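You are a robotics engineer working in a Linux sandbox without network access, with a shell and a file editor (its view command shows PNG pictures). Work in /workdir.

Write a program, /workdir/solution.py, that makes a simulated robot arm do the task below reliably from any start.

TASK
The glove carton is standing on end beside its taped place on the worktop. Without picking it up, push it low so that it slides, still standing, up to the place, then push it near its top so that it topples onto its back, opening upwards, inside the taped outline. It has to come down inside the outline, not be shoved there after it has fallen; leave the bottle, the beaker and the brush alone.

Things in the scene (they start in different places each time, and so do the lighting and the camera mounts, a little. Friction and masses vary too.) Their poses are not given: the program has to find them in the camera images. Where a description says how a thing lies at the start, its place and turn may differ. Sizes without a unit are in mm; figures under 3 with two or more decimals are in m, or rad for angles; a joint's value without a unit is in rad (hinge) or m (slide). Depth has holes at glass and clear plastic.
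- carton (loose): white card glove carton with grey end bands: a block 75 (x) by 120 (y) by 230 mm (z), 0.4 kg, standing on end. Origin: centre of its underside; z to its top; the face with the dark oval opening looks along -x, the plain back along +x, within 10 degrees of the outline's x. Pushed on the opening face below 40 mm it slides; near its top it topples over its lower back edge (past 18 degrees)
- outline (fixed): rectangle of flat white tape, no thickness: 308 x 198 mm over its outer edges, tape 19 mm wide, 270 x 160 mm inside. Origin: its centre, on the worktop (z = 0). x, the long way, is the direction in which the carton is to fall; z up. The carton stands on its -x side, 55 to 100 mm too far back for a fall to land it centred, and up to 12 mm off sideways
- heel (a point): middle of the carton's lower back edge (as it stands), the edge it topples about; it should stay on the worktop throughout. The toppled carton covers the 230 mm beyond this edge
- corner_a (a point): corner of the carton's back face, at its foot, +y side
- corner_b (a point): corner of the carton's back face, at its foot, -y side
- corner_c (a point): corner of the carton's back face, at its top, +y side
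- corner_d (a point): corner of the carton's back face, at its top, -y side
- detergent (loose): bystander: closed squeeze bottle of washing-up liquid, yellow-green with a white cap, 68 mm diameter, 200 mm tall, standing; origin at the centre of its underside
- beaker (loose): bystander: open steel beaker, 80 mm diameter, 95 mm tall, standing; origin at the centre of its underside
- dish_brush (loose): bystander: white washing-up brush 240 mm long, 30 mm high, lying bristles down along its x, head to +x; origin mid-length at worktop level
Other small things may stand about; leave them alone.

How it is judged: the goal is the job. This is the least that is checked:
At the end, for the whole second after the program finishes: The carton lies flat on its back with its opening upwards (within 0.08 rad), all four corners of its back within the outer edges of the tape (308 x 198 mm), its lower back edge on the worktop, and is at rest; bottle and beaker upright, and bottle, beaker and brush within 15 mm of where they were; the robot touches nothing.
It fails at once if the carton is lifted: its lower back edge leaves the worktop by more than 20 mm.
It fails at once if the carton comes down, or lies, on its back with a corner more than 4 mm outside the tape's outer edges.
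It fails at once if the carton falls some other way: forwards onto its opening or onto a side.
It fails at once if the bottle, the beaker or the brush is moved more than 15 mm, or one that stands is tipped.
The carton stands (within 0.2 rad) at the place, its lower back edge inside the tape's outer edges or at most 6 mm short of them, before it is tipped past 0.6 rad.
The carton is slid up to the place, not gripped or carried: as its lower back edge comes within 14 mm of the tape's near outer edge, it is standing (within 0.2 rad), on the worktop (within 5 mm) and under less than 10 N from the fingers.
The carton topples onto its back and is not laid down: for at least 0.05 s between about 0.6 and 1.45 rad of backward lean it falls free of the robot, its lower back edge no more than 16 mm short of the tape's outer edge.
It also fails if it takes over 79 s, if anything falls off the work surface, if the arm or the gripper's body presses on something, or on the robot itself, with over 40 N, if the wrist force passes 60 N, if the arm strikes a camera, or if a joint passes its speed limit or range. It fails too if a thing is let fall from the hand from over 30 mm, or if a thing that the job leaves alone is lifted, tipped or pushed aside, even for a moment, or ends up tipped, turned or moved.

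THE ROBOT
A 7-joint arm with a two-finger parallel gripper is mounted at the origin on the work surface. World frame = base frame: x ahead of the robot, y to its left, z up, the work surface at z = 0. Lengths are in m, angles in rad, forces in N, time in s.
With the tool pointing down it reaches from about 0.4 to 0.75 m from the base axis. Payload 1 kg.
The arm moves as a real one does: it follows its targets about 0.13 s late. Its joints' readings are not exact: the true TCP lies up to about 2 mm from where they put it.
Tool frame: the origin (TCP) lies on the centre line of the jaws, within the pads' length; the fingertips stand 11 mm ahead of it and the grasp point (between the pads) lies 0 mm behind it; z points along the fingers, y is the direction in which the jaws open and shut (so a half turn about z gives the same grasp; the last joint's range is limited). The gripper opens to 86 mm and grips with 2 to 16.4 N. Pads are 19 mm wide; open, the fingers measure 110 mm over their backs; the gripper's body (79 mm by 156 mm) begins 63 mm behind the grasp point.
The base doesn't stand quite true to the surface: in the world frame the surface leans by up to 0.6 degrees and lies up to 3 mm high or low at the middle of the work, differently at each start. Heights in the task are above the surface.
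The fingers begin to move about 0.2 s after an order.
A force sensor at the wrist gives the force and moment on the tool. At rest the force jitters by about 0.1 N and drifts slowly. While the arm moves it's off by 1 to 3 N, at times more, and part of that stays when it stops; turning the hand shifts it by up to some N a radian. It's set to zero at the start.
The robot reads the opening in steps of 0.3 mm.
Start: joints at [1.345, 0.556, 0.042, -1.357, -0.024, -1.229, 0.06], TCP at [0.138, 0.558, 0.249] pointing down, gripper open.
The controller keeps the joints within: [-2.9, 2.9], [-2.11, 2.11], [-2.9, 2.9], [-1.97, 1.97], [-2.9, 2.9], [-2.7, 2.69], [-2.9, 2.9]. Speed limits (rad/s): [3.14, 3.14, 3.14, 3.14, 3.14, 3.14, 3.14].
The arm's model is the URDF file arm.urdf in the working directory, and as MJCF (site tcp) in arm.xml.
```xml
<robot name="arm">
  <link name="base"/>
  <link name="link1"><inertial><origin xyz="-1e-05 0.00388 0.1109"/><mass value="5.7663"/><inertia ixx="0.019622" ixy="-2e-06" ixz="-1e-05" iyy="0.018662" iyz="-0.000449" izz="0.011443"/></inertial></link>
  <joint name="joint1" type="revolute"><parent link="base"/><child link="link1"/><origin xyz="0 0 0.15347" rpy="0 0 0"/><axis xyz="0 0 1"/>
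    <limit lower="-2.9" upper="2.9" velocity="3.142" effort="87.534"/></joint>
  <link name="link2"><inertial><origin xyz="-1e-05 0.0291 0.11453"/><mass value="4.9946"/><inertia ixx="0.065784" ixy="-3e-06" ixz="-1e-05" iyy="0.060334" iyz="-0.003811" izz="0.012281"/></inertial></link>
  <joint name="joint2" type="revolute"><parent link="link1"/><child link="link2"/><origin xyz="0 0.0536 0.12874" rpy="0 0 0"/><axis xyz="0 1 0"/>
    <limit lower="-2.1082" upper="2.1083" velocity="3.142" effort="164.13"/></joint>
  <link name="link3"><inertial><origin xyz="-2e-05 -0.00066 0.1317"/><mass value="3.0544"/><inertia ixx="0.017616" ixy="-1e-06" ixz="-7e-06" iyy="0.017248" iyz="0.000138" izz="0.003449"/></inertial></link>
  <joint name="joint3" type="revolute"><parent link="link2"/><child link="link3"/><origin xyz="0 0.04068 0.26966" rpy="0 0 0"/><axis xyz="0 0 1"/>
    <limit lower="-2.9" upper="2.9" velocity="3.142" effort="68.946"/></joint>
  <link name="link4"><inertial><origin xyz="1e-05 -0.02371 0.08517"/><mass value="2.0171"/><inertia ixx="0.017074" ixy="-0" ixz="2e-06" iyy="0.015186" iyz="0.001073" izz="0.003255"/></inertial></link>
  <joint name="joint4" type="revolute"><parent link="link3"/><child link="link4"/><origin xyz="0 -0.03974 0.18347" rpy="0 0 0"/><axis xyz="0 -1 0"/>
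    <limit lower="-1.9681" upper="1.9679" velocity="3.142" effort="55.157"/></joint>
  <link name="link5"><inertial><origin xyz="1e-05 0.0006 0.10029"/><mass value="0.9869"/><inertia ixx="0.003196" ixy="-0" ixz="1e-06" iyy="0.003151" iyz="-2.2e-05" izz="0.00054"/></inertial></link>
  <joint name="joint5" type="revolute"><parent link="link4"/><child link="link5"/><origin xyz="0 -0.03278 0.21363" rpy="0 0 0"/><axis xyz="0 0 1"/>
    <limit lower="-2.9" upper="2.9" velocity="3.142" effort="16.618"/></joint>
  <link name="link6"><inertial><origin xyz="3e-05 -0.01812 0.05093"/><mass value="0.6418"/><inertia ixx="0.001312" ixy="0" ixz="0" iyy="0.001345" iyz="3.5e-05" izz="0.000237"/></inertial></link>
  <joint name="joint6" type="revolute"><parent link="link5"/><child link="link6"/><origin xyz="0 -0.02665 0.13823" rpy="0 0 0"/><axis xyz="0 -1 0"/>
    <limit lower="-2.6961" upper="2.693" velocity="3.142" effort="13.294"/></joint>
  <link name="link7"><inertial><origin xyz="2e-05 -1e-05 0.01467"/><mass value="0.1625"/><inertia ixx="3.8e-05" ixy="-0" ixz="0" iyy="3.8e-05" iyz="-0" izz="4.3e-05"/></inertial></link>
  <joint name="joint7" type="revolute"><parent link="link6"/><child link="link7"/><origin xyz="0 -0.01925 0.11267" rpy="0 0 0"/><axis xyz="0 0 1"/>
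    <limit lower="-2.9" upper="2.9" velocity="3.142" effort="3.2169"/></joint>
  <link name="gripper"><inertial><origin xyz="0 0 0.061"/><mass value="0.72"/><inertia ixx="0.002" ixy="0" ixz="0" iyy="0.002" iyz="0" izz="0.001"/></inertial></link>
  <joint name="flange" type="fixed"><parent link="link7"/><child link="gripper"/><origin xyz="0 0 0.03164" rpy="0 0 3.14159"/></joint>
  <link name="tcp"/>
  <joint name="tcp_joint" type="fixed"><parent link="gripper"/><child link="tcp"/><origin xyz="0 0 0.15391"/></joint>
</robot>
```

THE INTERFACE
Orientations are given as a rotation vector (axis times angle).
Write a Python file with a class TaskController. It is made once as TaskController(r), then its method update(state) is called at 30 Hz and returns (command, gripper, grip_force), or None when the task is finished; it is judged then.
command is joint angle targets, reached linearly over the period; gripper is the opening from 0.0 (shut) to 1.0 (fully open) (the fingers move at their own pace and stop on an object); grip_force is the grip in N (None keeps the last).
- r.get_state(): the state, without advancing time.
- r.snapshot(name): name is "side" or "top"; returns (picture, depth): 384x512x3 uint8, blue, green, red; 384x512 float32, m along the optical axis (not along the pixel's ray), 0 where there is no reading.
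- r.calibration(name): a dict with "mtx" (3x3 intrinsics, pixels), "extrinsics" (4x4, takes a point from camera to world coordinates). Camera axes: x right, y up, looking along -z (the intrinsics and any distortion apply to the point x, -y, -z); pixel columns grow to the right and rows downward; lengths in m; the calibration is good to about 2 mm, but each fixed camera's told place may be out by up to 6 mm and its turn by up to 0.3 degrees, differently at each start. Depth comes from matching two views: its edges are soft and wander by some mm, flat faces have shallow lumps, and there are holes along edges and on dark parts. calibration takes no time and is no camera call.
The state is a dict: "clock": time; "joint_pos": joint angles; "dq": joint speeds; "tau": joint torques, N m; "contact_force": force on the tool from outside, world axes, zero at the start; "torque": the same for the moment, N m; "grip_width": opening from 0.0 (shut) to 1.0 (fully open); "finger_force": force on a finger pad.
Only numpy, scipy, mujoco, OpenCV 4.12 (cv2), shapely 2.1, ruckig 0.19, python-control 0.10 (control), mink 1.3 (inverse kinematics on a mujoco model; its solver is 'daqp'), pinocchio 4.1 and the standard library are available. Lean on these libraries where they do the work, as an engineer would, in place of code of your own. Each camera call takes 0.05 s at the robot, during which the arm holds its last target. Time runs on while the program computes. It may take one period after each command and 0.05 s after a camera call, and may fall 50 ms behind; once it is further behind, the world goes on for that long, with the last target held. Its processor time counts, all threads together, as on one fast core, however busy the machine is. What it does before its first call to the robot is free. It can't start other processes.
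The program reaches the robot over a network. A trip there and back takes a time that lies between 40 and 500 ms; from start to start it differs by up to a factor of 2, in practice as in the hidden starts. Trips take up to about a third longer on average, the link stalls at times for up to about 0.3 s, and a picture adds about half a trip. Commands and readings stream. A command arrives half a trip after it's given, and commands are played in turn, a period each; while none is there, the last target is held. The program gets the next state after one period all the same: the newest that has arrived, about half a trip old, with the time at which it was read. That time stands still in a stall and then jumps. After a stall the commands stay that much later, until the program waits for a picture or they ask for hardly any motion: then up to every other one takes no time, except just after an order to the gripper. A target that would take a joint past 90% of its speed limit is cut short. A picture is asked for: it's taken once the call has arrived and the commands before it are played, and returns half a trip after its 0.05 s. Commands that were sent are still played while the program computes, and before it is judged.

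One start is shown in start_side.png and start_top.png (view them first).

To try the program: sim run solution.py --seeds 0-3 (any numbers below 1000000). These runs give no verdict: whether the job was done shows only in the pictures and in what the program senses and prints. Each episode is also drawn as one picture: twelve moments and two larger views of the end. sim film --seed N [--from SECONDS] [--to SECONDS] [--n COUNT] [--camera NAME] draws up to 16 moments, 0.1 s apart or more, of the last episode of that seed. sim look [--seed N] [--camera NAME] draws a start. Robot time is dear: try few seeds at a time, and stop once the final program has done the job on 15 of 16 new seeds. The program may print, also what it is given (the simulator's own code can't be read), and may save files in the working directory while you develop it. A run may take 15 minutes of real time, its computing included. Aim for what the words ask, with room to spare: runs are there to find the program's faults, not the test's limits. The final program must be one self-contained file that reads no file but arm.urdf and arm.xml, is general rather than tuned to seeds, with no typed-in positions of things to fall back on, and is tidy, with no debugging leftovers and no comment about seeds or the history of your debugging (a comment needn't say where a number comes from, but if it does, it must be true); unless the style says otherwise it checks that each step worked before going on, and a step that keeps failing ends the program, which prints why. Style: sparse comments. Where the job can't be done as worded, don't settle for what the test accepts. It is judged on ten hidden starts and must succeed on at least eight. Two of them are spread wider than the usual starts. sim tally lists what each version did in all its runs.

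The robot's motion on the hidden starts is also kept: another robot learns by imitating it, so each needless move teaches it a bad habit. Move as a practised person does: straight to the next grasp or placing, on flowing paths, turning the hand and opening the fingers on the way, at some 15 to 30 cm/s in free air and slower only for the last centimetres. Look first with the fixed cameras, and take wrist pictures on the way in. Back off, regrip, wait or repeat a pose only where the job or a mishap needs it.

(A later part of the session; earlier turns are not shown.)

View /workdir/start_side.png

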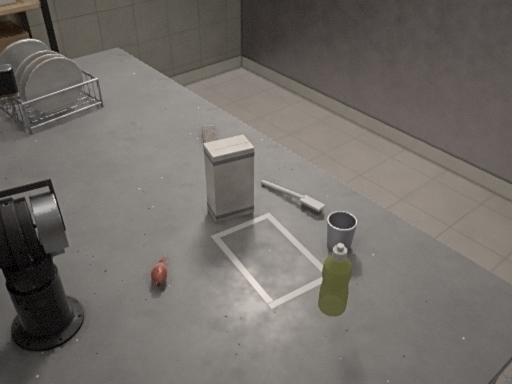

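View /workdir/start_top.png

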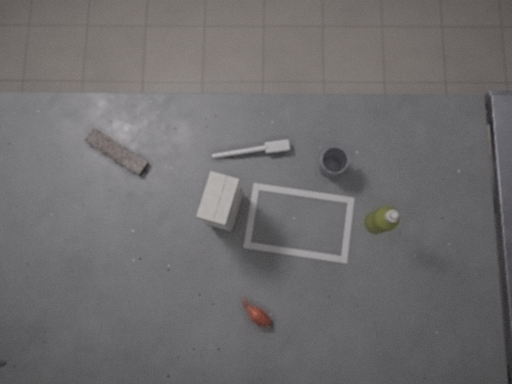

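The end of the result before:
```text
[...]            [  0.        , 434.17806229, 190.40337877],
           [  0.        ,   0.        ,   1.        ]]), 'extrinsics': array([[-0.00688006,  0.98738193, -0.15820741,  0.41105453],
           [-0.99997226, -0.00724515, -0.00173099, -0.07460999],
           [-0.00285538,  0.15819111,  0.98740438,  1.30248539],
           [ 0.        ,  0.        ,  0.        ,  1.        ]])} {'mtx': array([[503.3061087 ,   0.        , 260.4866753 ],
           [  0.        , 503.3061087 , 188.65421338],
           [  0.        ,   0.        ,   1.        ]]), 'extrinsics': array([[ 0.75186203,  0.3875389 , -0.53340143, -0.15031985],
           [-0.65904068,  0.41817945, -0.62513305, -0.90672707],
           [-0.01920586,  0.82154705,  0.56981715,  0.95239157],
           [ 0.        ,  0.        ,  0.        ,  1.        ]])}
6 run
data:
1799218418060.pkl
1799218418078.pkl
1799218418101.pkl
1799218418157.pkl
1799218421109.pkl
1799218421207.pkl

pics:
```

```bash
cd /workdir; cat > v.py <<'E'
import pickle,glob,cv2,numpy as np
fs=sorted(glob.glob('data/*.pkl'))
for n in ('top','side'):
    ims=[pickle.load(open(f,'rb'))[n][0] for f in fs]
    cv2.imwrite('pics/all_%s.png'%n,np.vstack([np.hstack(ims[:3]),np.hstack(ims[3:6])]))
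def cloud(d,n):
    c=d['c'+n];K=c['mtx'];E=c['extrinsics'];z=d[n][1]
    v,u=np.mgrid[:384,:512]
    p=np.stack([(u-K[0,2])/K[0,0]*z,-(v-K[1,2])/K[1,1]*z,-z],-1)
    return p@E[:3,:3].T+E[:3,3],z>0
d=pickle.load(open(fs[0],'rb'))
o=[]
for n in ('top','side'):
    P,ok=cloud(d,n)
    a=cv2.applyColorMap(np.clip(P[...,2]/.25*255,0,255).astype('u1'),cv2.COLORMAP_JET);a[~ok]=0
    b=cv2.applyColorMap(np.clip(P[...,2]/.03*255+128,0,255).astype('u1'),cv2.COLORMAP_JET);b[~ok]=0
    o.append(np.hstack([d[n][0],a,b]))
cv2.imwrite('pics/h.png',np.vstack(o))
E
python3 v.py
```

View /workdir/pics/all_top.png

View /workdir/pics/all_side.png

View /workdir/pics/h.png

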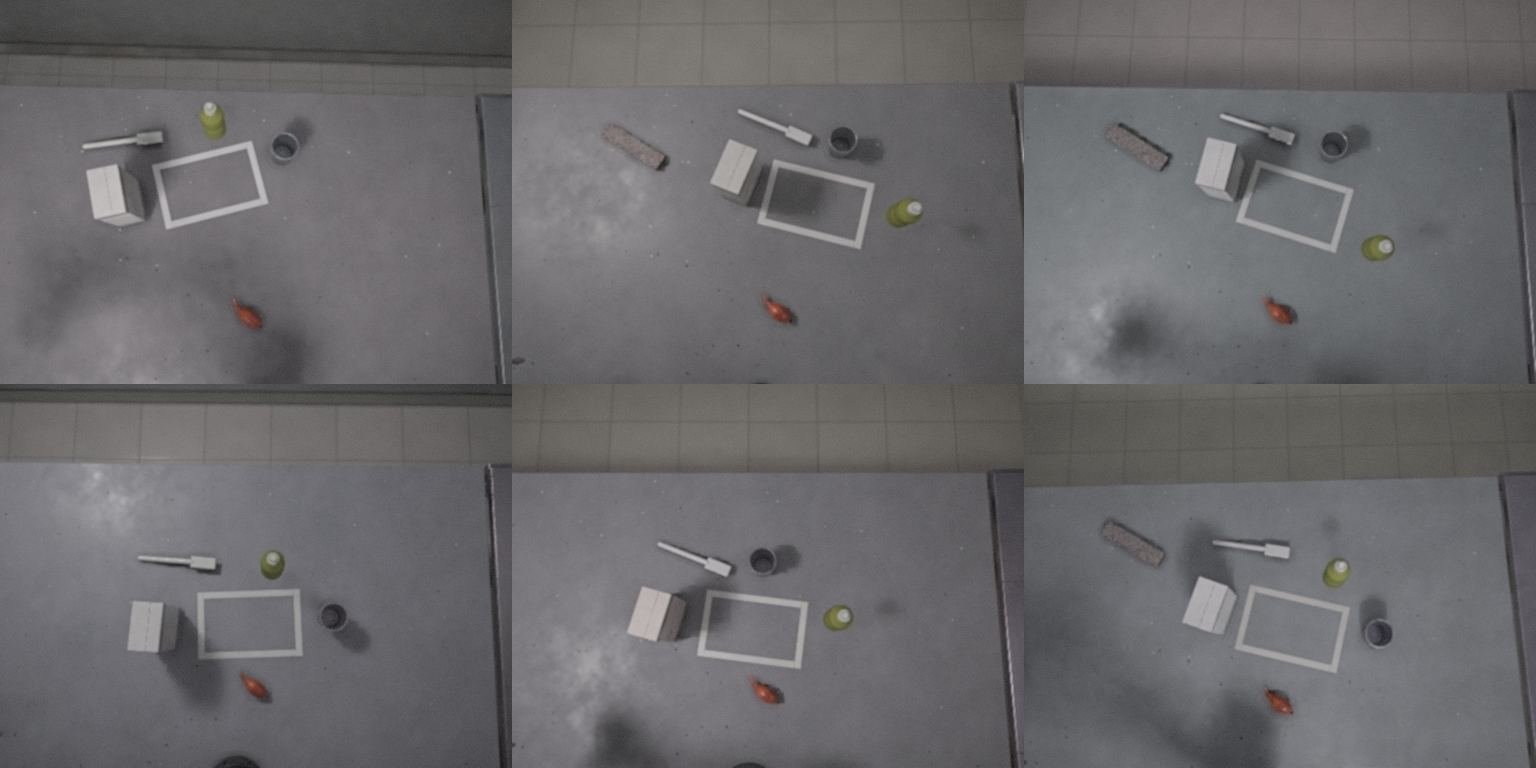

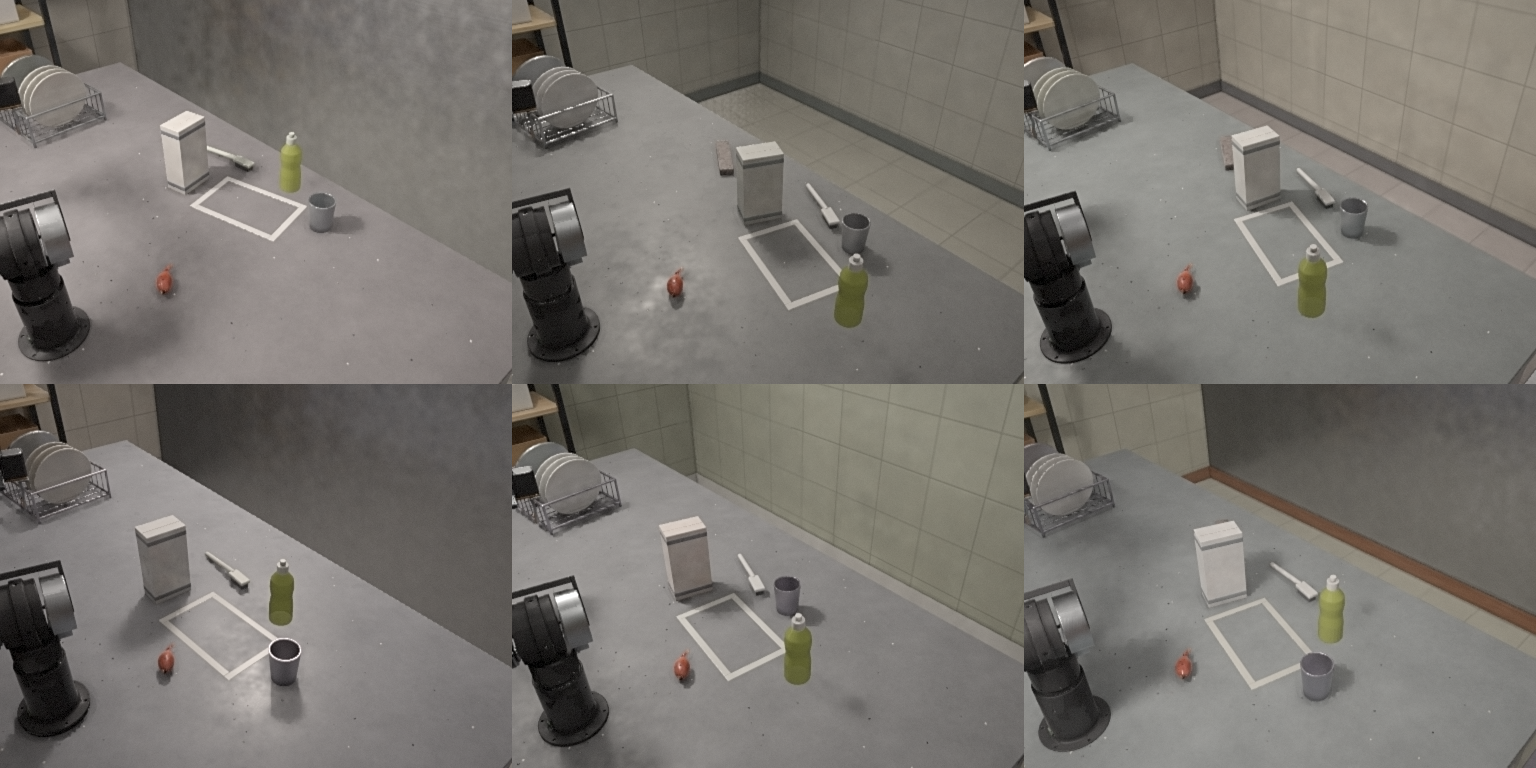

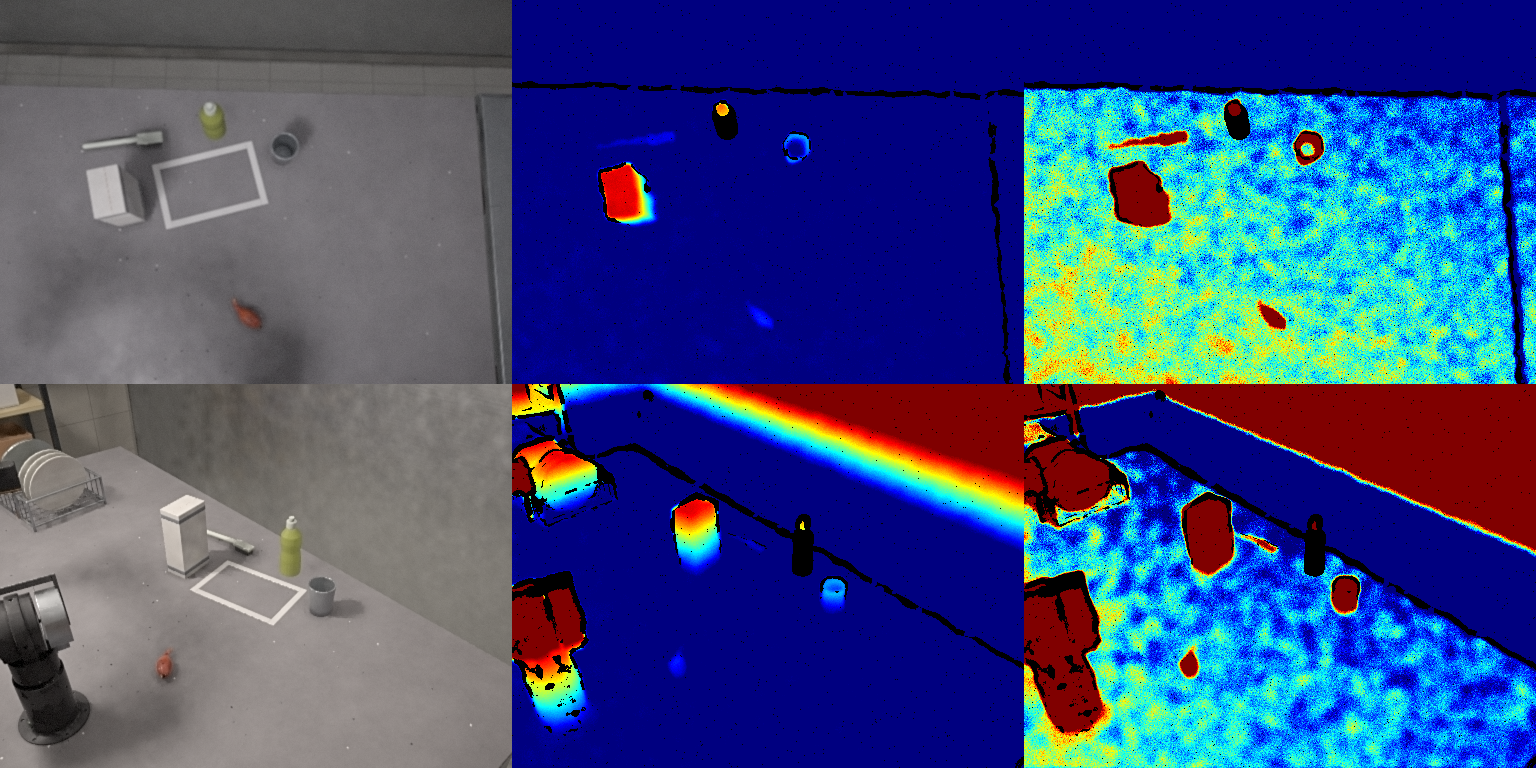

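```bash
cd /workdir; cat > perc.py <<'E'
import cv2
import numpy as np
from scipy.ndimage import map_coordinates
from scipy.optimize import least_squares, minimize
from scipy.spatial.transform import Rotation

CARTON = np.array([0.075, 0.120, 0.230])
TAPE_OUTER = np.array([0.308, 0.198])
TAPE_WIDTH = 0.019
SEARCH_MIN, SEARCH_MAX = np.array([0.2, -0.6]), np.array([0.95, 0.6])
CELL = 0.003

class Failure(Exception):
    pass

def rot2(a):
    return np.array([[np.cos(a), -np.sin(a)], [np.sin(a), np.cos(a)]])

def to_parent(frame, xy):
    return np.asarray(xy) @ rot2(frame[2]).T + frame[:2]

def to_local(frame, xy):
    return (np.asarray(xy) - frame[:2]) @ rot2(frame[2])

def rectangle(size):
    return np.array([[-1, -1], [1, -1], [1, 1], [-1, 1]]) * np.asarray(size) / 2

def along_sides(corners, n):
    t = np.linspace(0.1, 0.9, n)[None, :, None]
    return corners[:, None] * (1 - t) + np.roll(corners, -1, 0)[:, None] * t

class View:
    def __init__(self, picture, depth, calibration):
        self.K = calibration["mtx"]
        self.R = calibration["extrinsics"][:3, :3] * [1, -1, -1]
        self.eye = calibration["extrinsics"][:3, 3]
        self.grey = np.log(picture.min(2).astype(np.float32) + 10)
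        v, u = np.indices(depth.shape)
        rays = np.dstack([u, v, np.ones_like(u)]) @ np.linalg.inv(self.K).T
        cloud = (rays * depth[..., None]) @ self.R.T + self.eye
        valid = (depth > 0) & np.all((cloud[..., :2] > SEARCH_MIN) & (cloud[..., :2] < SEARCH_MAX), -1)
        flat = cloud[valid & (np.abs(cloud[..., 2]) < 0.03)][::20]
        middle = flat.mean(0)
        A = np.c_[flat[:, :2] - middle[:2], np.ones(len(flat))]
        a, b, c = least_squares(lambda p: A @ p - flat[:, 2], np.zeros(3), lambda p: A.copy(), loss="cauchy", f_scale=0.004).x
        self.plane=a,b,c
        level = Rotation.from_rotvec([-b, a, 0]).as_matrix()
        pivot, foot = np.r_[middle[:2], c], np.r_[middle[:2], 0]
        self.R, self.eye = level @ self.R, level @ (self.eye - pivot) + foot
        cloud = (cloud - pivot) @ level.T + foot
        self.points = cloud[valid & (cloud[..., 2] > 0.015) & (cloud[..., 2] < 0.26)]
        self.on_worktop = valid & (np.abs(cloud[..., 2]) < 0.015)

    def project(self, xyz):
        p = (xyz - self.eye) @ self.R @ self.K.T
        return p[..., :2] / p[..., 2:]

    def tape_map(self):
        x, y = (np.arange(lo, hi, CELL) for lo, hi in zip(SEARCH_MIN, SEARCH_MAX))
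        x, y = np.meshgrid(x, y)
        uv = self.project(np.dstack([x, y, 0 * x])).astype(np.float32)
        grey = cv2.remap(self.grey, uv, None, cv2.INTER_LINEAR, borderMode=cv2.BORDER_REPLICATE)
        seen = cv2.remap(self.on_worktop.astype(np.float32), uv, None, cv2.INTER_NEAREST)
        ridge = cv2.morphologyEx(cv2.GaussianBlur(grey, (0, 0), 0.8), cv2.MORPH_TOPHAT, np.ones((15, 15)))
        return np.minimum(ridge, 0.3) * seen

    def find_outline(self, guess=None):
        ridge = self.tape_map()
        line = rectangle(TAPE_OUTER - TAPE_WIDTH)
        if guess is None:
            coarse, half, best = cv2.pyrDown(ridge), 32, -np.inf
            padded = cv2.copyMakeBorder(coarse, half, half, half, half, cv2.BORDER_CONSTANT)
            for yaw in np.radians(np.arange(0, 180, 4)):
                template = np.zeros((2 * half + 1,) * 2, np.float32)
                cv2.polylines(template, [np.rint(line @ rot2(yaw).T / (2 * CELL) + half).astype(np.int32)], True, 1.0, 2)
                _, score, _, at = cv2.minMaxLoc(cv2.matchTemplate(padded, template / template.sum(), cv2.TM_CCORR))
                if score > best:
                    best, guess = score, np.r_[SEARCH_MIN + np.array(at) * 2 * CELL, yaw]
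        smooth = cv2.GaussianBlur(ridge, (0, 0), 2.0)
        samples = along_sides(line, 30).reshape(-1, 2)
        def response(pose):
            return map_coordinates(smooth, ((to_parent(pose, samples) - SEARCH_MIN) / CELL).T[::-1], order=1)
        pose = refine(lambda p: -response(p).mean(), guess, 0.006)
        return pose, (response(pose) > 0.1).mean()

    def find_carton(self, size, guess=None):
        if guess is None:
            lid = self.points[np.abs(self.points[:, 2] - size[2]) < 0.012, :2]
            cells = np.rint((lid - SEARCH_MIN) / CELL).astype(int)
            grid = np.zeros(np.ceil((SEARCH_MAX - SEARCH_MIN) / CELL).astype(int) + 1, np.uint8)
            grid[tuple(cells.T)] = 1
            n, labels, stats, _ = cv2.connectedComponentsWithStats(cv2.dilate(grid, np.ones((3, 3))))
            best=np.inf
            for k in range(1,n):
                centre, dims, angle = cv2.minAreaRect(lid[labels[tuple(cells.T)] == k].astype(np.float32))
                miss = np.abs(np.sort(dims) - size[:2]).sum()
                if miss < best:
                    best, guess = miss, np.r_[centre, np.radians(angle + 90 * (dims[0] > dims[1]))]
        def distance(pose, pts):
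            d = np.abs(np.c_[to_local(pose, pts[:, :2]), pts[:, 2] - size[2] / 2]) - size / 2
            return np.linalg.norm(np.maximum(d, 0), axis=1) + np.minimum(d.max(1), 0)
        pts = self.points[distance(guess, self.points) < 0.03][::2]
        pose = least_squares(distance, guess, args=(pts,), loss="cauchy", f_scale=0.003, x_scale=[1, 1, 15]).x
        self.guess=guess
        return pose, (np.abs(distance(pose, pts))<0.006).mean(), len(pts)

    def edges(self, pose, size):
        """visible straight edges"""
        c = to_parent(pose, rectangle(size[:2]))
        side = np.roll(c, -1, 0) - c
        facing = side[:, 1] * (self.eye[0] - c[:, 0]) - side[:, 0] * (self.eye[1] - c[:, 1]) > 0
        low, high = np.c_[c, np.zeros(4)], np.c_[c, np.full(4, size[2])]
        return np.stack([np.r_[high, low], np.r_[np.roll(high, -1, 0), high]],1), np.r_[np.ones(4,bool), facing | np.roll(facing, 1)]

def edge_fit(views, frames, guess, size):
    pass

def refine(cost, pose, step):
    steps = np.diag([step, step, step * 8])
    return minimize(cost, pose, method="Nelder-Mead", options=dict(initial_simplex=np.vstack([pose, pose + steps]), xatol=2e-4, fatol=1e-4)).x

def edge_refine(v, pose, size):
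    g=cv2.GaussianBlur(v.grey,(0,0),1.0)
    gx,gy=cv2.Sobel(g,-1,1,0)/8,cv2.Sobel(g,-1,0,1)/8
    vis=v.edges(pose,size)[1]
    t=np.linspace(.1,.9,16)[None,:,None]
    def cost(p):
        e=v.project(v.edges(p,size)[0][vis])
        d=e[:,1]-e[:,0]; d/=np.linalg.norm(d,axis=1,keepdims=True)
        uv=e[:,:1]*(1-t)+e[:,1:]*t
        at=[uv[...,1],uv[...,0]]
        a=map_coordinates(gx,at,order=1)*d[:,1:]-map_coordinates(gy,at,order=1)*d[:,:1]
        return -np.abs(a).mean()
    return refine(cost,pose,0.003)
E
cat > t.py <<'E'
import pickle,glob,time
from perc import *
np.set_printoptions(precision=1,suppress=True,linewidth=150)
S=np.array([1000,1000,57.3])
rows=[]
for f in sorted(glob.glob('data/*.pkl')):
    d=pickle.load(open(f,'rb')); print(f); o=None;c=None; row=[]
    for n in ('top','top2','side','side2'):
        t=time.process_time()
        v=View(*d[n],d['c'+n.rstrip('2')]); t1=time.process_time()
        o,q=v.find_outline(o if 'side' in n else None); t2=time.process_time()
        c,qc,m=v.find_carton(CARTON,c if 'side' in n else None); t3=time.process_time()
        e=edge_refine(v,c,CARTON)
        if to_local(o,c[:2])[0]>0:o[2]-=np.pi
        rel=lambda c:np.r_[to_local(o,c[:2]),(c[2]-o[2]+np.pi/2)%np.pi-np.pi/2]*S
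        print('%5s'%n,np.array(v.plane)*[57,57,1000],o*S,'%.2f'%q,rel(v.guess),rel(c),rel(e),'%.2f'%qc,m,np.diff([t,t1,t2,t3,time.process_time()])*1000)
        if '2' not in n:
            im=cv2.resize(d[n][0],None,fx=4,fy=4,interpolation=cv2.INTER_CUBIC)
            E,vis=v.edges(e,CARTON)
            for a in v.project(E[vis]): cv2.line(im,*[tuple(np.rint(x*4+1.5).astype(int)) for x in a],(0,0,255),1)
            cv2.polylines(im,[np.rint(v.project(np.c_[to_parent(o,rectangle(TAPE_OUTER)),np.zeros(4)])*4+1.5).astype(np.int32)],True,(0,255,0))
            u=(v.project(np.r_[to_parent(o,[-.08,0]),.05])*4).astype(int)
            row.append(im[u[1]-300:u[1]+300,u[0]-400:u[0]+400])
    rows.append(np.hstack(row))
cv2.imwrite('pics/h.png',np.vstack(rows[:3]))
E
OMP_NUM_THREADS=1 python3 t.py
```

View /workdir/pics/h.png

```text
data/1799218418060.pkl
  top [-0.5  0.2 -3.6] [648.1  81.8 -74.4] 1.00 [-235.8   -3.8   -1.3] [-238.7   -2.1   -2.3] [-237.7   -1.3   -1.5] 0.96 1255 [45.6 37.6  8.2 10.1]
 top2 [-0.5  0.2 -3.6] [648.1  81.7 -74.5] 1.00 [-236.    -4.8    0.6] [-238.5   -2.5   -1.8] [-237.9   -1.6   -1.4] 0.97 1302 [35.  33.2  8.   8.2]
 side [-0.5 -0.1 -7.1] [653.9  77.2 -74.7] 1.00 [-244.4   -7.5   -1.7] [-237.9   -2.    -0.2] [-239.4   -1.8   -1.3] 0.86 1365 [26.8  7.7  8.1 10. ]
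side2 [-0.4 -0.1 -7. ] [653.7  76.8 -74.6] 1.00 [-238.3   -1.4   -0.3] [-238.     1.1   -0.8] [-239.3   -1.3   -1.3] 0.91 1341 [26.6  7.5  6.7  9.9]
data/1799218418078.pkl
  top [ 0.1  0.4 -2.4] [ 583.4 -156.8 -104.5] 1.00 [-223.2    0.3   -8.6] [-224.7    1.2  -10.7] [-225.3    3.8   -7.2] 0.96 1062 [29.9 32.4  7.1 10.2]
 top2 [ 0.1  0.4 -2.3] [ 583.4 -156.8 -104.4] 1.00 [-222.8    1.6  -10.6] [-226.2    2.6   -9.5] [-225.4    4.2   -7.2] 0.96 1036 [26.4 34.9  7.4 10.5]
 side [0.3 0.5 2.8] [ 586.5 -153.7 -104.6] 0.95 [-222.4   -0.6   -9.3] [-222.5    5.5   -6.5] [-222.8    2.6   -7.8] 0.88 1496 [30.3  8.8  8.8 10.6]
side2 [0.4 0.5 2.9] [ 586.5 -153.8 -104.6] 0.95 [-222.6    5.5   -6.4] [-224.     4.8   -7.6] [-222.7    2.5   -7.8] 0.89 1518 [25.7 10.   9.8 14.1]
data/1799218418101.pkl
  top [-0.1  0.3  3.4] [ 582.7  -90.1 -106.8] 1.00 [-212.9   10.1    7.6] [-214.3    9.6    3.8] [-216.2   11.     4.4] 0.97 1070 [27.6 31.6  7.6 10.2]
 top2 [-0.2  0.3  3.2] [ 582.7  -90.1 -106.8] 1.00 [-211.4    8.6    5.5] [-212.8   11.     3. ] [-216.    10.9    4.5] 0.96 1068 [24.6 33.1  7.4 12.5]
 side [-0.2  0.4 -7.7] [ 582.5  -85.2 -106.5] 0.83 [-208.1   13.7    2.7] [-215.    10.2    2.9] [-217.1   10.7    4.6] 0.89 1484 [23.1  7.5  7.1  8.7]
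side2 [-0.3  0.4 -7.9] [ 582.7  -85.1 -106.6] 0.84 [-214.8    9.6    3. ] [-215.5    9.9    3.5] [-217.1    9.9    4.8] 0.91 1498 [27.   9.1  7.7  7.9]
data/1799218418157.pkl
  top [ 0.4 -0.1  2.3] [453.  -32.1 -87.1] 1.00 [-244.7   -0.5   -6.9] [-246.6   -1.4   -4.6] [-247.3   -1.7   -6.3] 0.94 1106 [26.9 30.5  6.9 12.8]
 top2 [ 0.4 -0.1  2.6] [453.1 -32.2 -87.1] 1.00 [-244.8   -0.9   -5.3] [-246.3   -4.    -5. ] [-247.2   -1.6   -6.6] 0.94 1093 [24.6 32.3 10.9  9. ]
 side [ 0.5 -0.1 -5.9] [457.3 -26.8 -87.3] 0.93 [-241.1   -9.5   -4.8] [-247.2   -0.2   -8.8] [-246.2   -4.3   -7.1] 0.90 1653 [23.5  9.5  9.9 12.1]
side2 [ 0.6  0.1 -5.6] [457.  -26.9 -87.3] 0.93 [-247.3    0.4   -8.9] [-247.6    1.3   -7.1] [-245.5   -4.1   -7.4] 0.90 1624 [26.6  7.9  7.4 14.9]
data/1799218421109.pkl
  top [-0.   0.5 -6.2] [458.1  -9.4 -97.6] 1.00 [-250.5   -3.   -10.5] [-249.5   -2.5   -8.9] [-249.6   -2.6   -8. ] 0.96 1070 [25.2 33.7  8.   9.3]
 top2 [-0.1  0.5 -6.4] [458.1  -9.3 -97.6] 1.00 [-249.4   -0.4  -11. ] [-250.    -3.4  -10.2] [-249.6   -2.7   -8. ] 0.93 1117 [26.7 34.2 10.2 10.5]
 side [ 0.   0.6 -3.2] [460.   -2.3 -97.4] 1.00 [-242.8   -3.4  -10.4] [-251.    -0.3   -9.1] [-251.9   -3.3   -8.1] 0.89 1425 [26.2  8.9  8.4  9.6]
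side2 [ 0.   0.5 -3.4] [460.2  -1.9 -97.3] 1.00 [-250.6   -0.2   -9.2] [-249.6   -2.4   -9. ] [-252.2   -2.8   -8.3] 0.89 1475 [27.4  9.4  6.7  8.5]
data/1799218421207.pkl
  top [ -0.5  -0.  -11.3] [ 483.6  -87.6 -104.6] 1.00 [-224.6   -2.2   -6.7] [-225.8   -0.6   -8.5] [-227.6   -2.    -5.7] 0.93 943 [27.  33.1 11.1 10.4]
 top2 [ -0.4  -0.  -11.4] [ 483.6  -87.5 -104.6] 1.00 [-225.9   -2.3   -9.4] [-225.4   -2.7   -8.8] [-227.6   -1.6   -5.8] 0.93 986 [28.  34.8  7.2 10.1]
 side [-0.3 -0.  -1.1] [ 484.6  -88.  -104.6] 0.93 [-225.6   -3.8   -8.7] [-225.3    0.3   -5.8] [-223.9   -3.6   -6.5] 0.88 1537 [26.3  9.2  7.7 13.9]
side2 [-0.5 -0.1 -1.4] [ 484.6  -87.7 -104.5] 0.93 [-225.     0.5   -5.9] [-224.5   -0.6   -6.3] [-224.1   -3.4   -6.4] 0.88 1566 [28.3  9.5  7.1 13.9]
```

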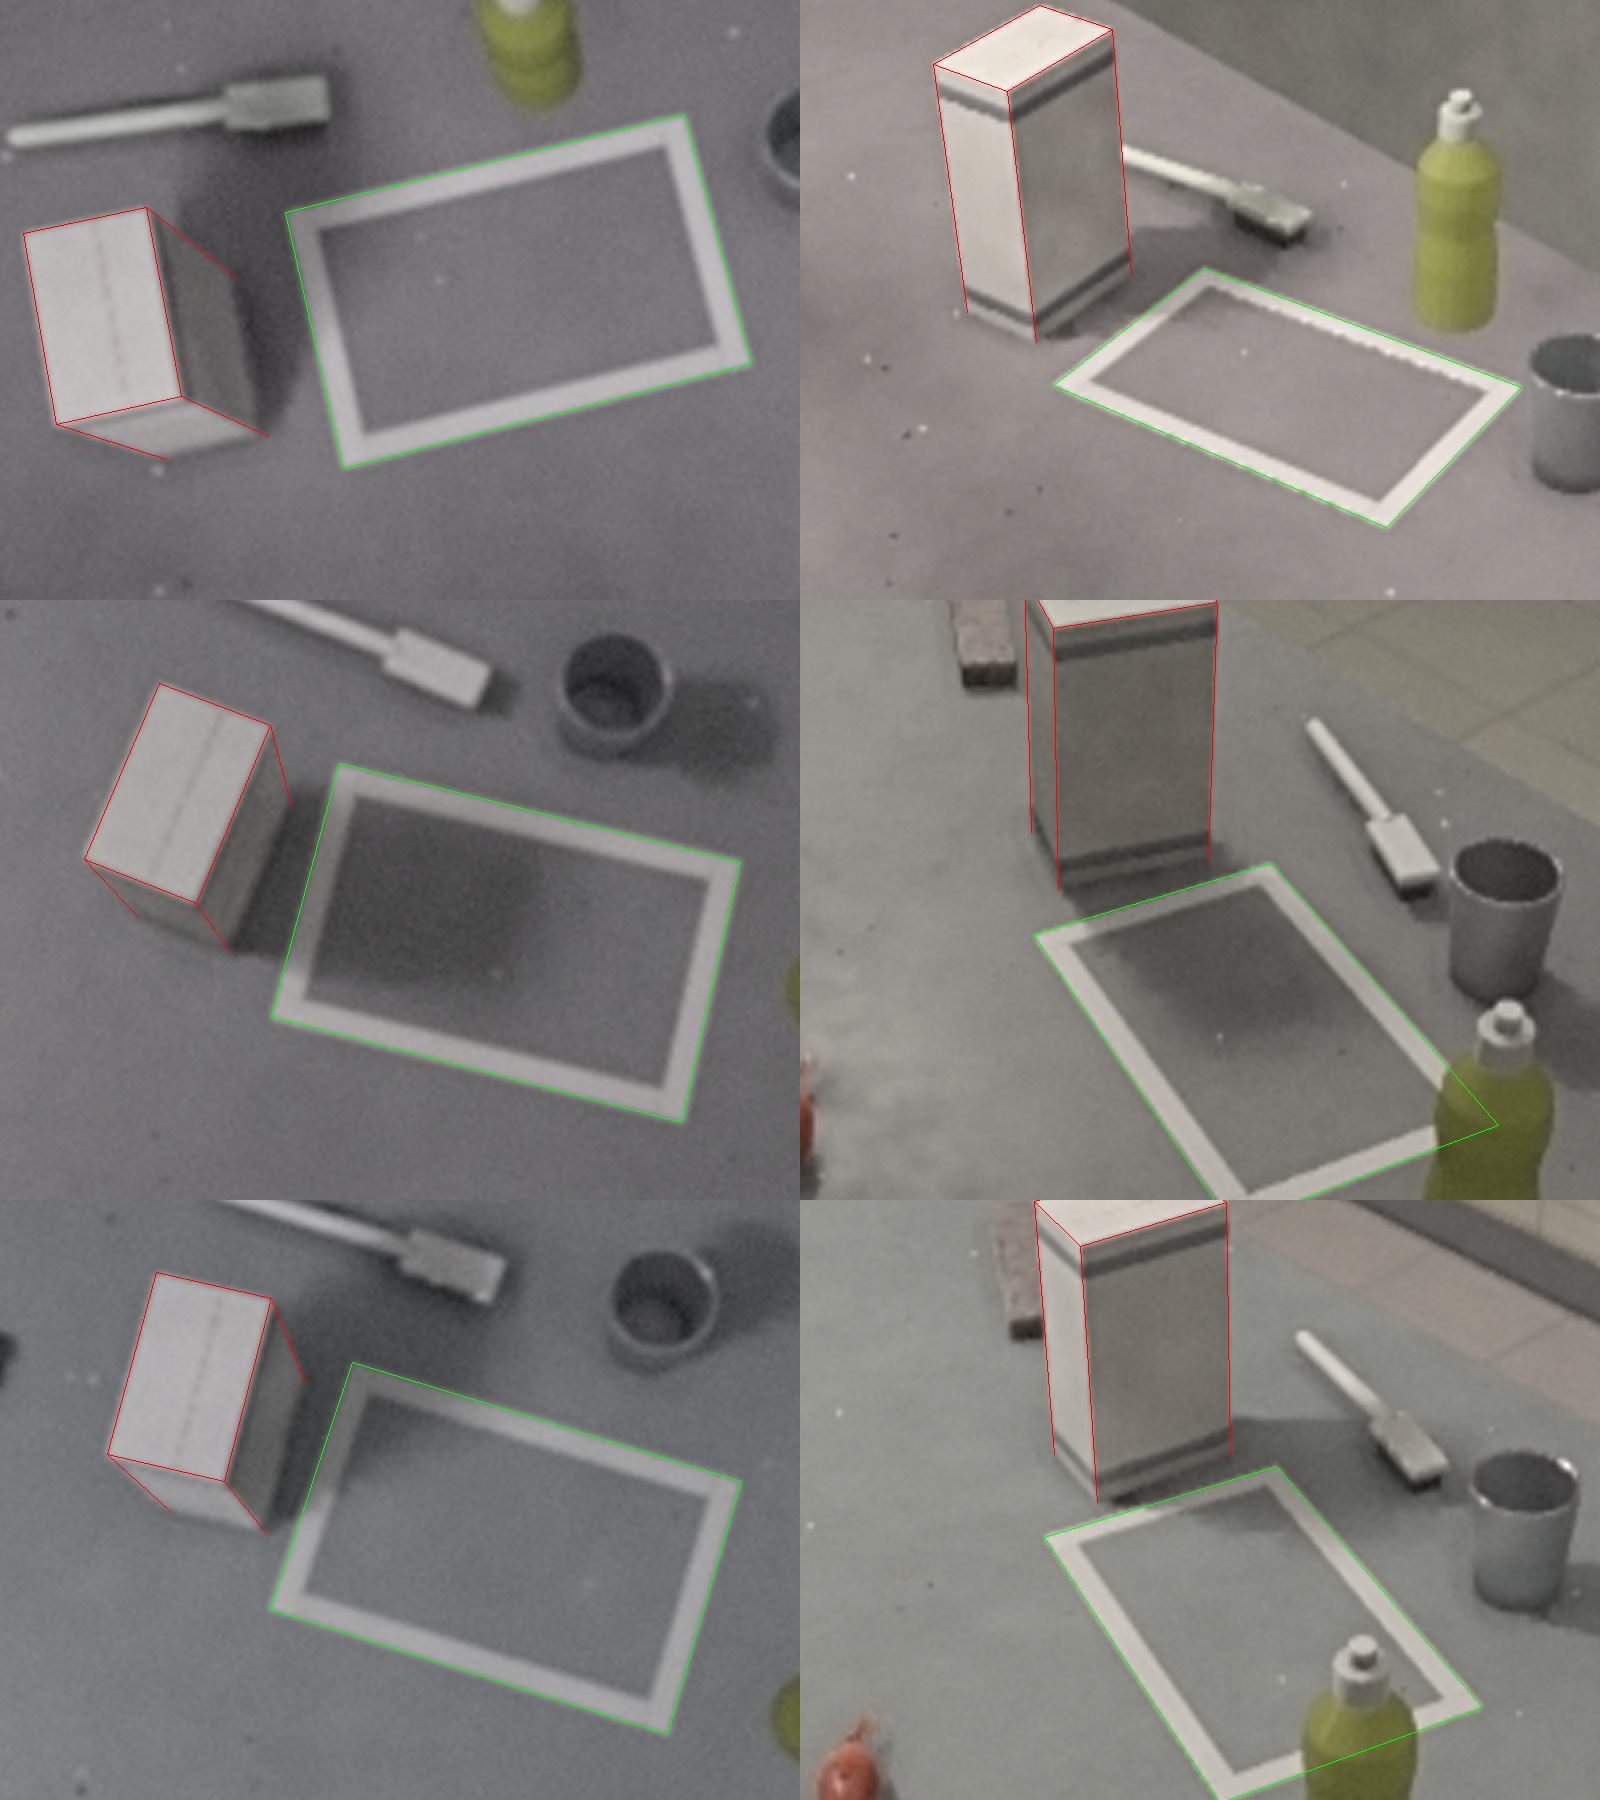

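```bash
cd /workdir; cat > k.py <<'E'
import mujoco, mink, numpy as np
from scipy.spatial.transform import Rotation as Ro
np.set_printoptions(precision=2,suppress=True,linewidth=150)
m=mujoco.MjModel.from_xml_path('arm.xml')
q0=np.array([1.345, 0.556, 0.042, -1.357, -0.024, -1.229, 0.06])
c=mink.Configuration(m,q0)
print(c.get_transform_frame_to_world('tcp','site').as_matrix())
t=mink.FrameTask('tcp','site',1,.3); p=mink.PostureTask(m,1e-3); p.set_target(q0)
def ik(pos,R):
    c.update(q0); T0=c.get_transform_frame_to_world('tcp','site'); T1=mink.SE3.from_rotation_and_translation(mink.SO3.from_matrix(R),pos)
    for i in range(60):
        t.set_target(T0.interpolate(T1,min(1,i/30)))
        c.integrate_inplace(mink.solve_ik(c,[t,p],1,'daqp',1e-5),1)
    return c.q.copy(), np.linalg.norm(t.compute_error(c)[:3])*1000
for o in [(.45,-.17,-72),(.45,-.05,-72),(.45,-.17,-90),(.45,-.03,-87),(.45,0,-108),(.5,-.17,-75),(.66,.08,-108),(.66,.08,-72)]:
  for lx,z in ((-.2,.028),(-.33,.028),(-.11,.22)):
    yaw=np.radians(o[2]); th=np.radians(45)
    R=Ro.from_euler('z',yaw).as_matrix()@Ro.from_euler('y',-th).as_matrix()@np.diag([1,-1,-1])
    R2=R@np.diag([-1,-1,1])
    pos=np.array([o[0]+lx*np.cos(yaw),o[1]+lx*np.sin(yaw),z])
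    print(o,lx,*ik(pos,R),*ik(pos,R2))
E
python3 k.py; time sim look --seed 10 --camera top
```

```text
[[ 0.24  0.97  0.    0.14]
 [ 0.97 -0.24 -0.    0.56]
 [ 0.    0.   -1.    0.25]
 [ 0.    0.    0.    1.  ]]
(0.45, -0.17, -72) -0.2 [ 1.24  1.44 -0.99 -1.92  0.67 -0.49  1.36] 0.002557027056955012 [ 1.21  1.33 -0.87 -1.97  0.35 -0.41 -1.49] 0.04317965416513833
(0.45, -0.17, -72) -0.33 [ 1.48  1.42 -0.98 -1.78  0.51 -0.78  1.71] 0.0027934594290987156 [ 1.2   1.01 -0.4  -1.97 -0.45 -0.73 -0.57] 0.009626548854562251
(0.45, -0.17, -72) -0.11 [ 1.1   1.09 -1.24 -1.92  0.38 -0.59  1.17] 0.0025877792798332465 [ 1.09  0.94 -1.08 -1.97  0.02 -0.56 -1.63] 0.04626905733422889
(0.45, -0.05, -72) -0.2 [ 1.39  1.43 -0.98 -1.71  0.47 -0.77  1.7 ] 0.002668019686024334 [ 1.01  0.95 -0.24 -1.95 -0.67 -0.81 -0.45] 0.0035971953232302877
(0.45, -0.05, -72) -0.33 [ 1.51  1.38 -0.89 -1.49  0.33 -1.04  1.99] 0.0030182441790577784 [ 1.12  0.98 -0.1  -1.72 -0.54 -1.08 -0.43] 0.00185198317475613
(0.45, -0.05, -72) -0.11 [ 1.29  1.11 -1.19 -1.77  0.27 -0.85  1.47] 0.002591429439559057 [ 0.92  0.55 -0.35 -1.97 -0.68 -1.02 -0.82] 0.003976911507254046
(0.45, -0.17, -90) -0.2 [ 1.03  1.43 -0.96 -1.59  0.4  -0.85  1.76] 0.002443861851540789 [ 0.7   1.   -0.27 -1.8  -0.6  -0.87 -0.56] 0.0031749140273563507
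(0.45, -0.17, -90) -0.33 [ 1.12  1.39 -0.86 -1.37  0.27 -1.11  2.02] 0.002994777534617388 [ 0.81  1.04 -0.15 -1.56 -0.49 -1.14 -0.53] 0.002081541410794572
(0.45, -0.17, -90) -0.11 [ 0.94  1.11 -1.14 -1.65  0.22 -0.92  1.54] 0.0018715415917100668 [ 0.6   0.62 -0.36 -1.84 -0.63 -1.06 -0.88] 0.0035047536486324383
(0.45, -0.03, -87) -0.2 [ 1.17  1.39 -0.87 -1.4   0.29 -1.08  2.  ] 0.0029102239033362977 [ 0.85  1.03 -0.15 -1.6  -0.51 -1.12 -0.52] 0.0020617537408550548
(0.45, -0.03, -87) -0.33 [ 1.19  1.38 -0.71 -1.09  0.15 -1.37  2.24] 0.00434763433849055 [ 0.93  1.12 -0.05 -1.27 -0.45 -1.4  -0.49] 0.0028669872850069548
(0.45, -0.03, -87) -0.11 [ 1.14  1.1  -1.06 -1.52  0.16 -1.15  1.76] 0.002090203242466193 [ 0.78  0.66 -0.24 -1.7  -0.55 -1.27 -0.77] 0.002585788837111051
(0.45, 0, -108) -0.2 [-0.14  1.75  1.93 -1.5  -1.62 -2.68 -2.9 ] 19.26404635146273 [ 0.65  1.19 -0.06 -1.09 -0.39 -1.53 -0.49] 0.0045165152925345994
(0.45, 0, -108) -0.33 [ 0.65  1.68 -1.52 -0.26 -2.21  1.95 -0.96] 0.01582629210070917 [ 0.67  1.49  0.31 -0.32 -0.7  -2.05 -0.54] 0.059134617609371075
(0.45, 0, -108) -0.11 [-0.31  1.12  1.7  -1.68 -0.94 -2.42 -2.9 ] 0.020821620114540078 [ 0.62  0.83 -0.16 -1.31 -0.4  -1.61 -0.67] 0.003273596807498401
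(0.5, -0.17, -75) -0.2 [ 1.12  1.45 -1.   -1.75  0.54 -0.59  1.47] 0.0024452371576756454 [ 0.84  1.02 -0.43 -1.97 -0.74 -0.59 -0.57] 0.006330486264311924
(0.5, -0.17, -75) -0.33 [ 1.31  1.42 -0.96 -1.61  0.4  -0.84  1.77] 0.0026346696086837445 [ 0.95  0.97 -0.22 -1.84 -0.64 -0.89 -0.5 ] 0.002950608503717515
(0.5, -0.17, -75) -0.11 [ 0.98  1.1  -1.17 -1.75  0.29 -0.69  1.28] 0.002225510099772819 [ 0.65  0.58 -0.42 -1.95 -0.79 -0.85 -0.95] 0.004255268066669438
(0.66, 0.08, -108) -0.2 [ 2.9  -2.1   1.68  0.97 -0.34 -2.46  1.51] 566.1500274565366 [-2.9   2.11  1.89  1.97  2.9  -1.93 -1.86] 898.0675989705665
(0.66, 0.08, -108) -0.33 [-0.34  1.76 -0.81  1.88  0.53 -2.21 -2.9 ] 502.918230037654 [-0.6   2.08  2.42 -0.02  2.88  2.65 -1.7 ] 601.145778756431
(0.66, 0.08, -108) -0.11 [-2.88 -1.21  2.56  0.93 -2.86  2.37 -0.31] 320.11092578737174 [-0.75  0.42 -2.9   1.56 -2.73  2.14 -1.76] 990.4035437407608
(0.66, 0.08, -72) -0.2 [ 0.96  1.43 -0.65 -0.88 -0.07 -1.24  2.01] 0.004695264436747317 [ 0.78  1.23 -0.09 -1.04 -0.65 -1.31 -0.83] 0.005298935708792137
(0.66, 0.08, -72) -0.33 [ 0.98  1.48 -0.41 -0.54 -0.25 -1.57  2.16] 0.010214287093742067 [ 0.89  1.37  0.02 -0.66 -0.65 -1.61 -0.84] 0.013689650563020746
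(0.66, 0.08, -72) -0.11 [ 0.88  1.15 -0.73 -0.97 -0.13 -1.3   1.77] 0.003173552714772275 [ 0.68  0.93 -0.12 -1.12 -0.66 -1.4  -1.08] 0.004975536431713172
picture: /workdir/pics/look_1.png

real	0m1.642s
user	0m0.022s
sys	0m0.013s
```

```bash
cd /workdir; mkdir -p looks; for s in $(seq 100 147); do p=$(sim look --seed $s --camera top | awk '{print $2}'); mv $p looks/$s.png; done; python3 - <<'E'
import cv2,glob,numpy as np
ims=[cv2.imread(f) for f in sorted(glob.glob('/workdir/looks/*.png'))]
print(ims[0].shape)
ims=[cv2.resize(i,(320,240),interpolation=cv2.INTER_AREA) for i in ims]
cv2.imwrite('/workdir/pics/h.png',np.vstack([np.hstack(ims[i:i+6]) for i in range(0,48,6)]))
E
```

View /workdir/pics/h.png

```text
(384, 512, 3)
```

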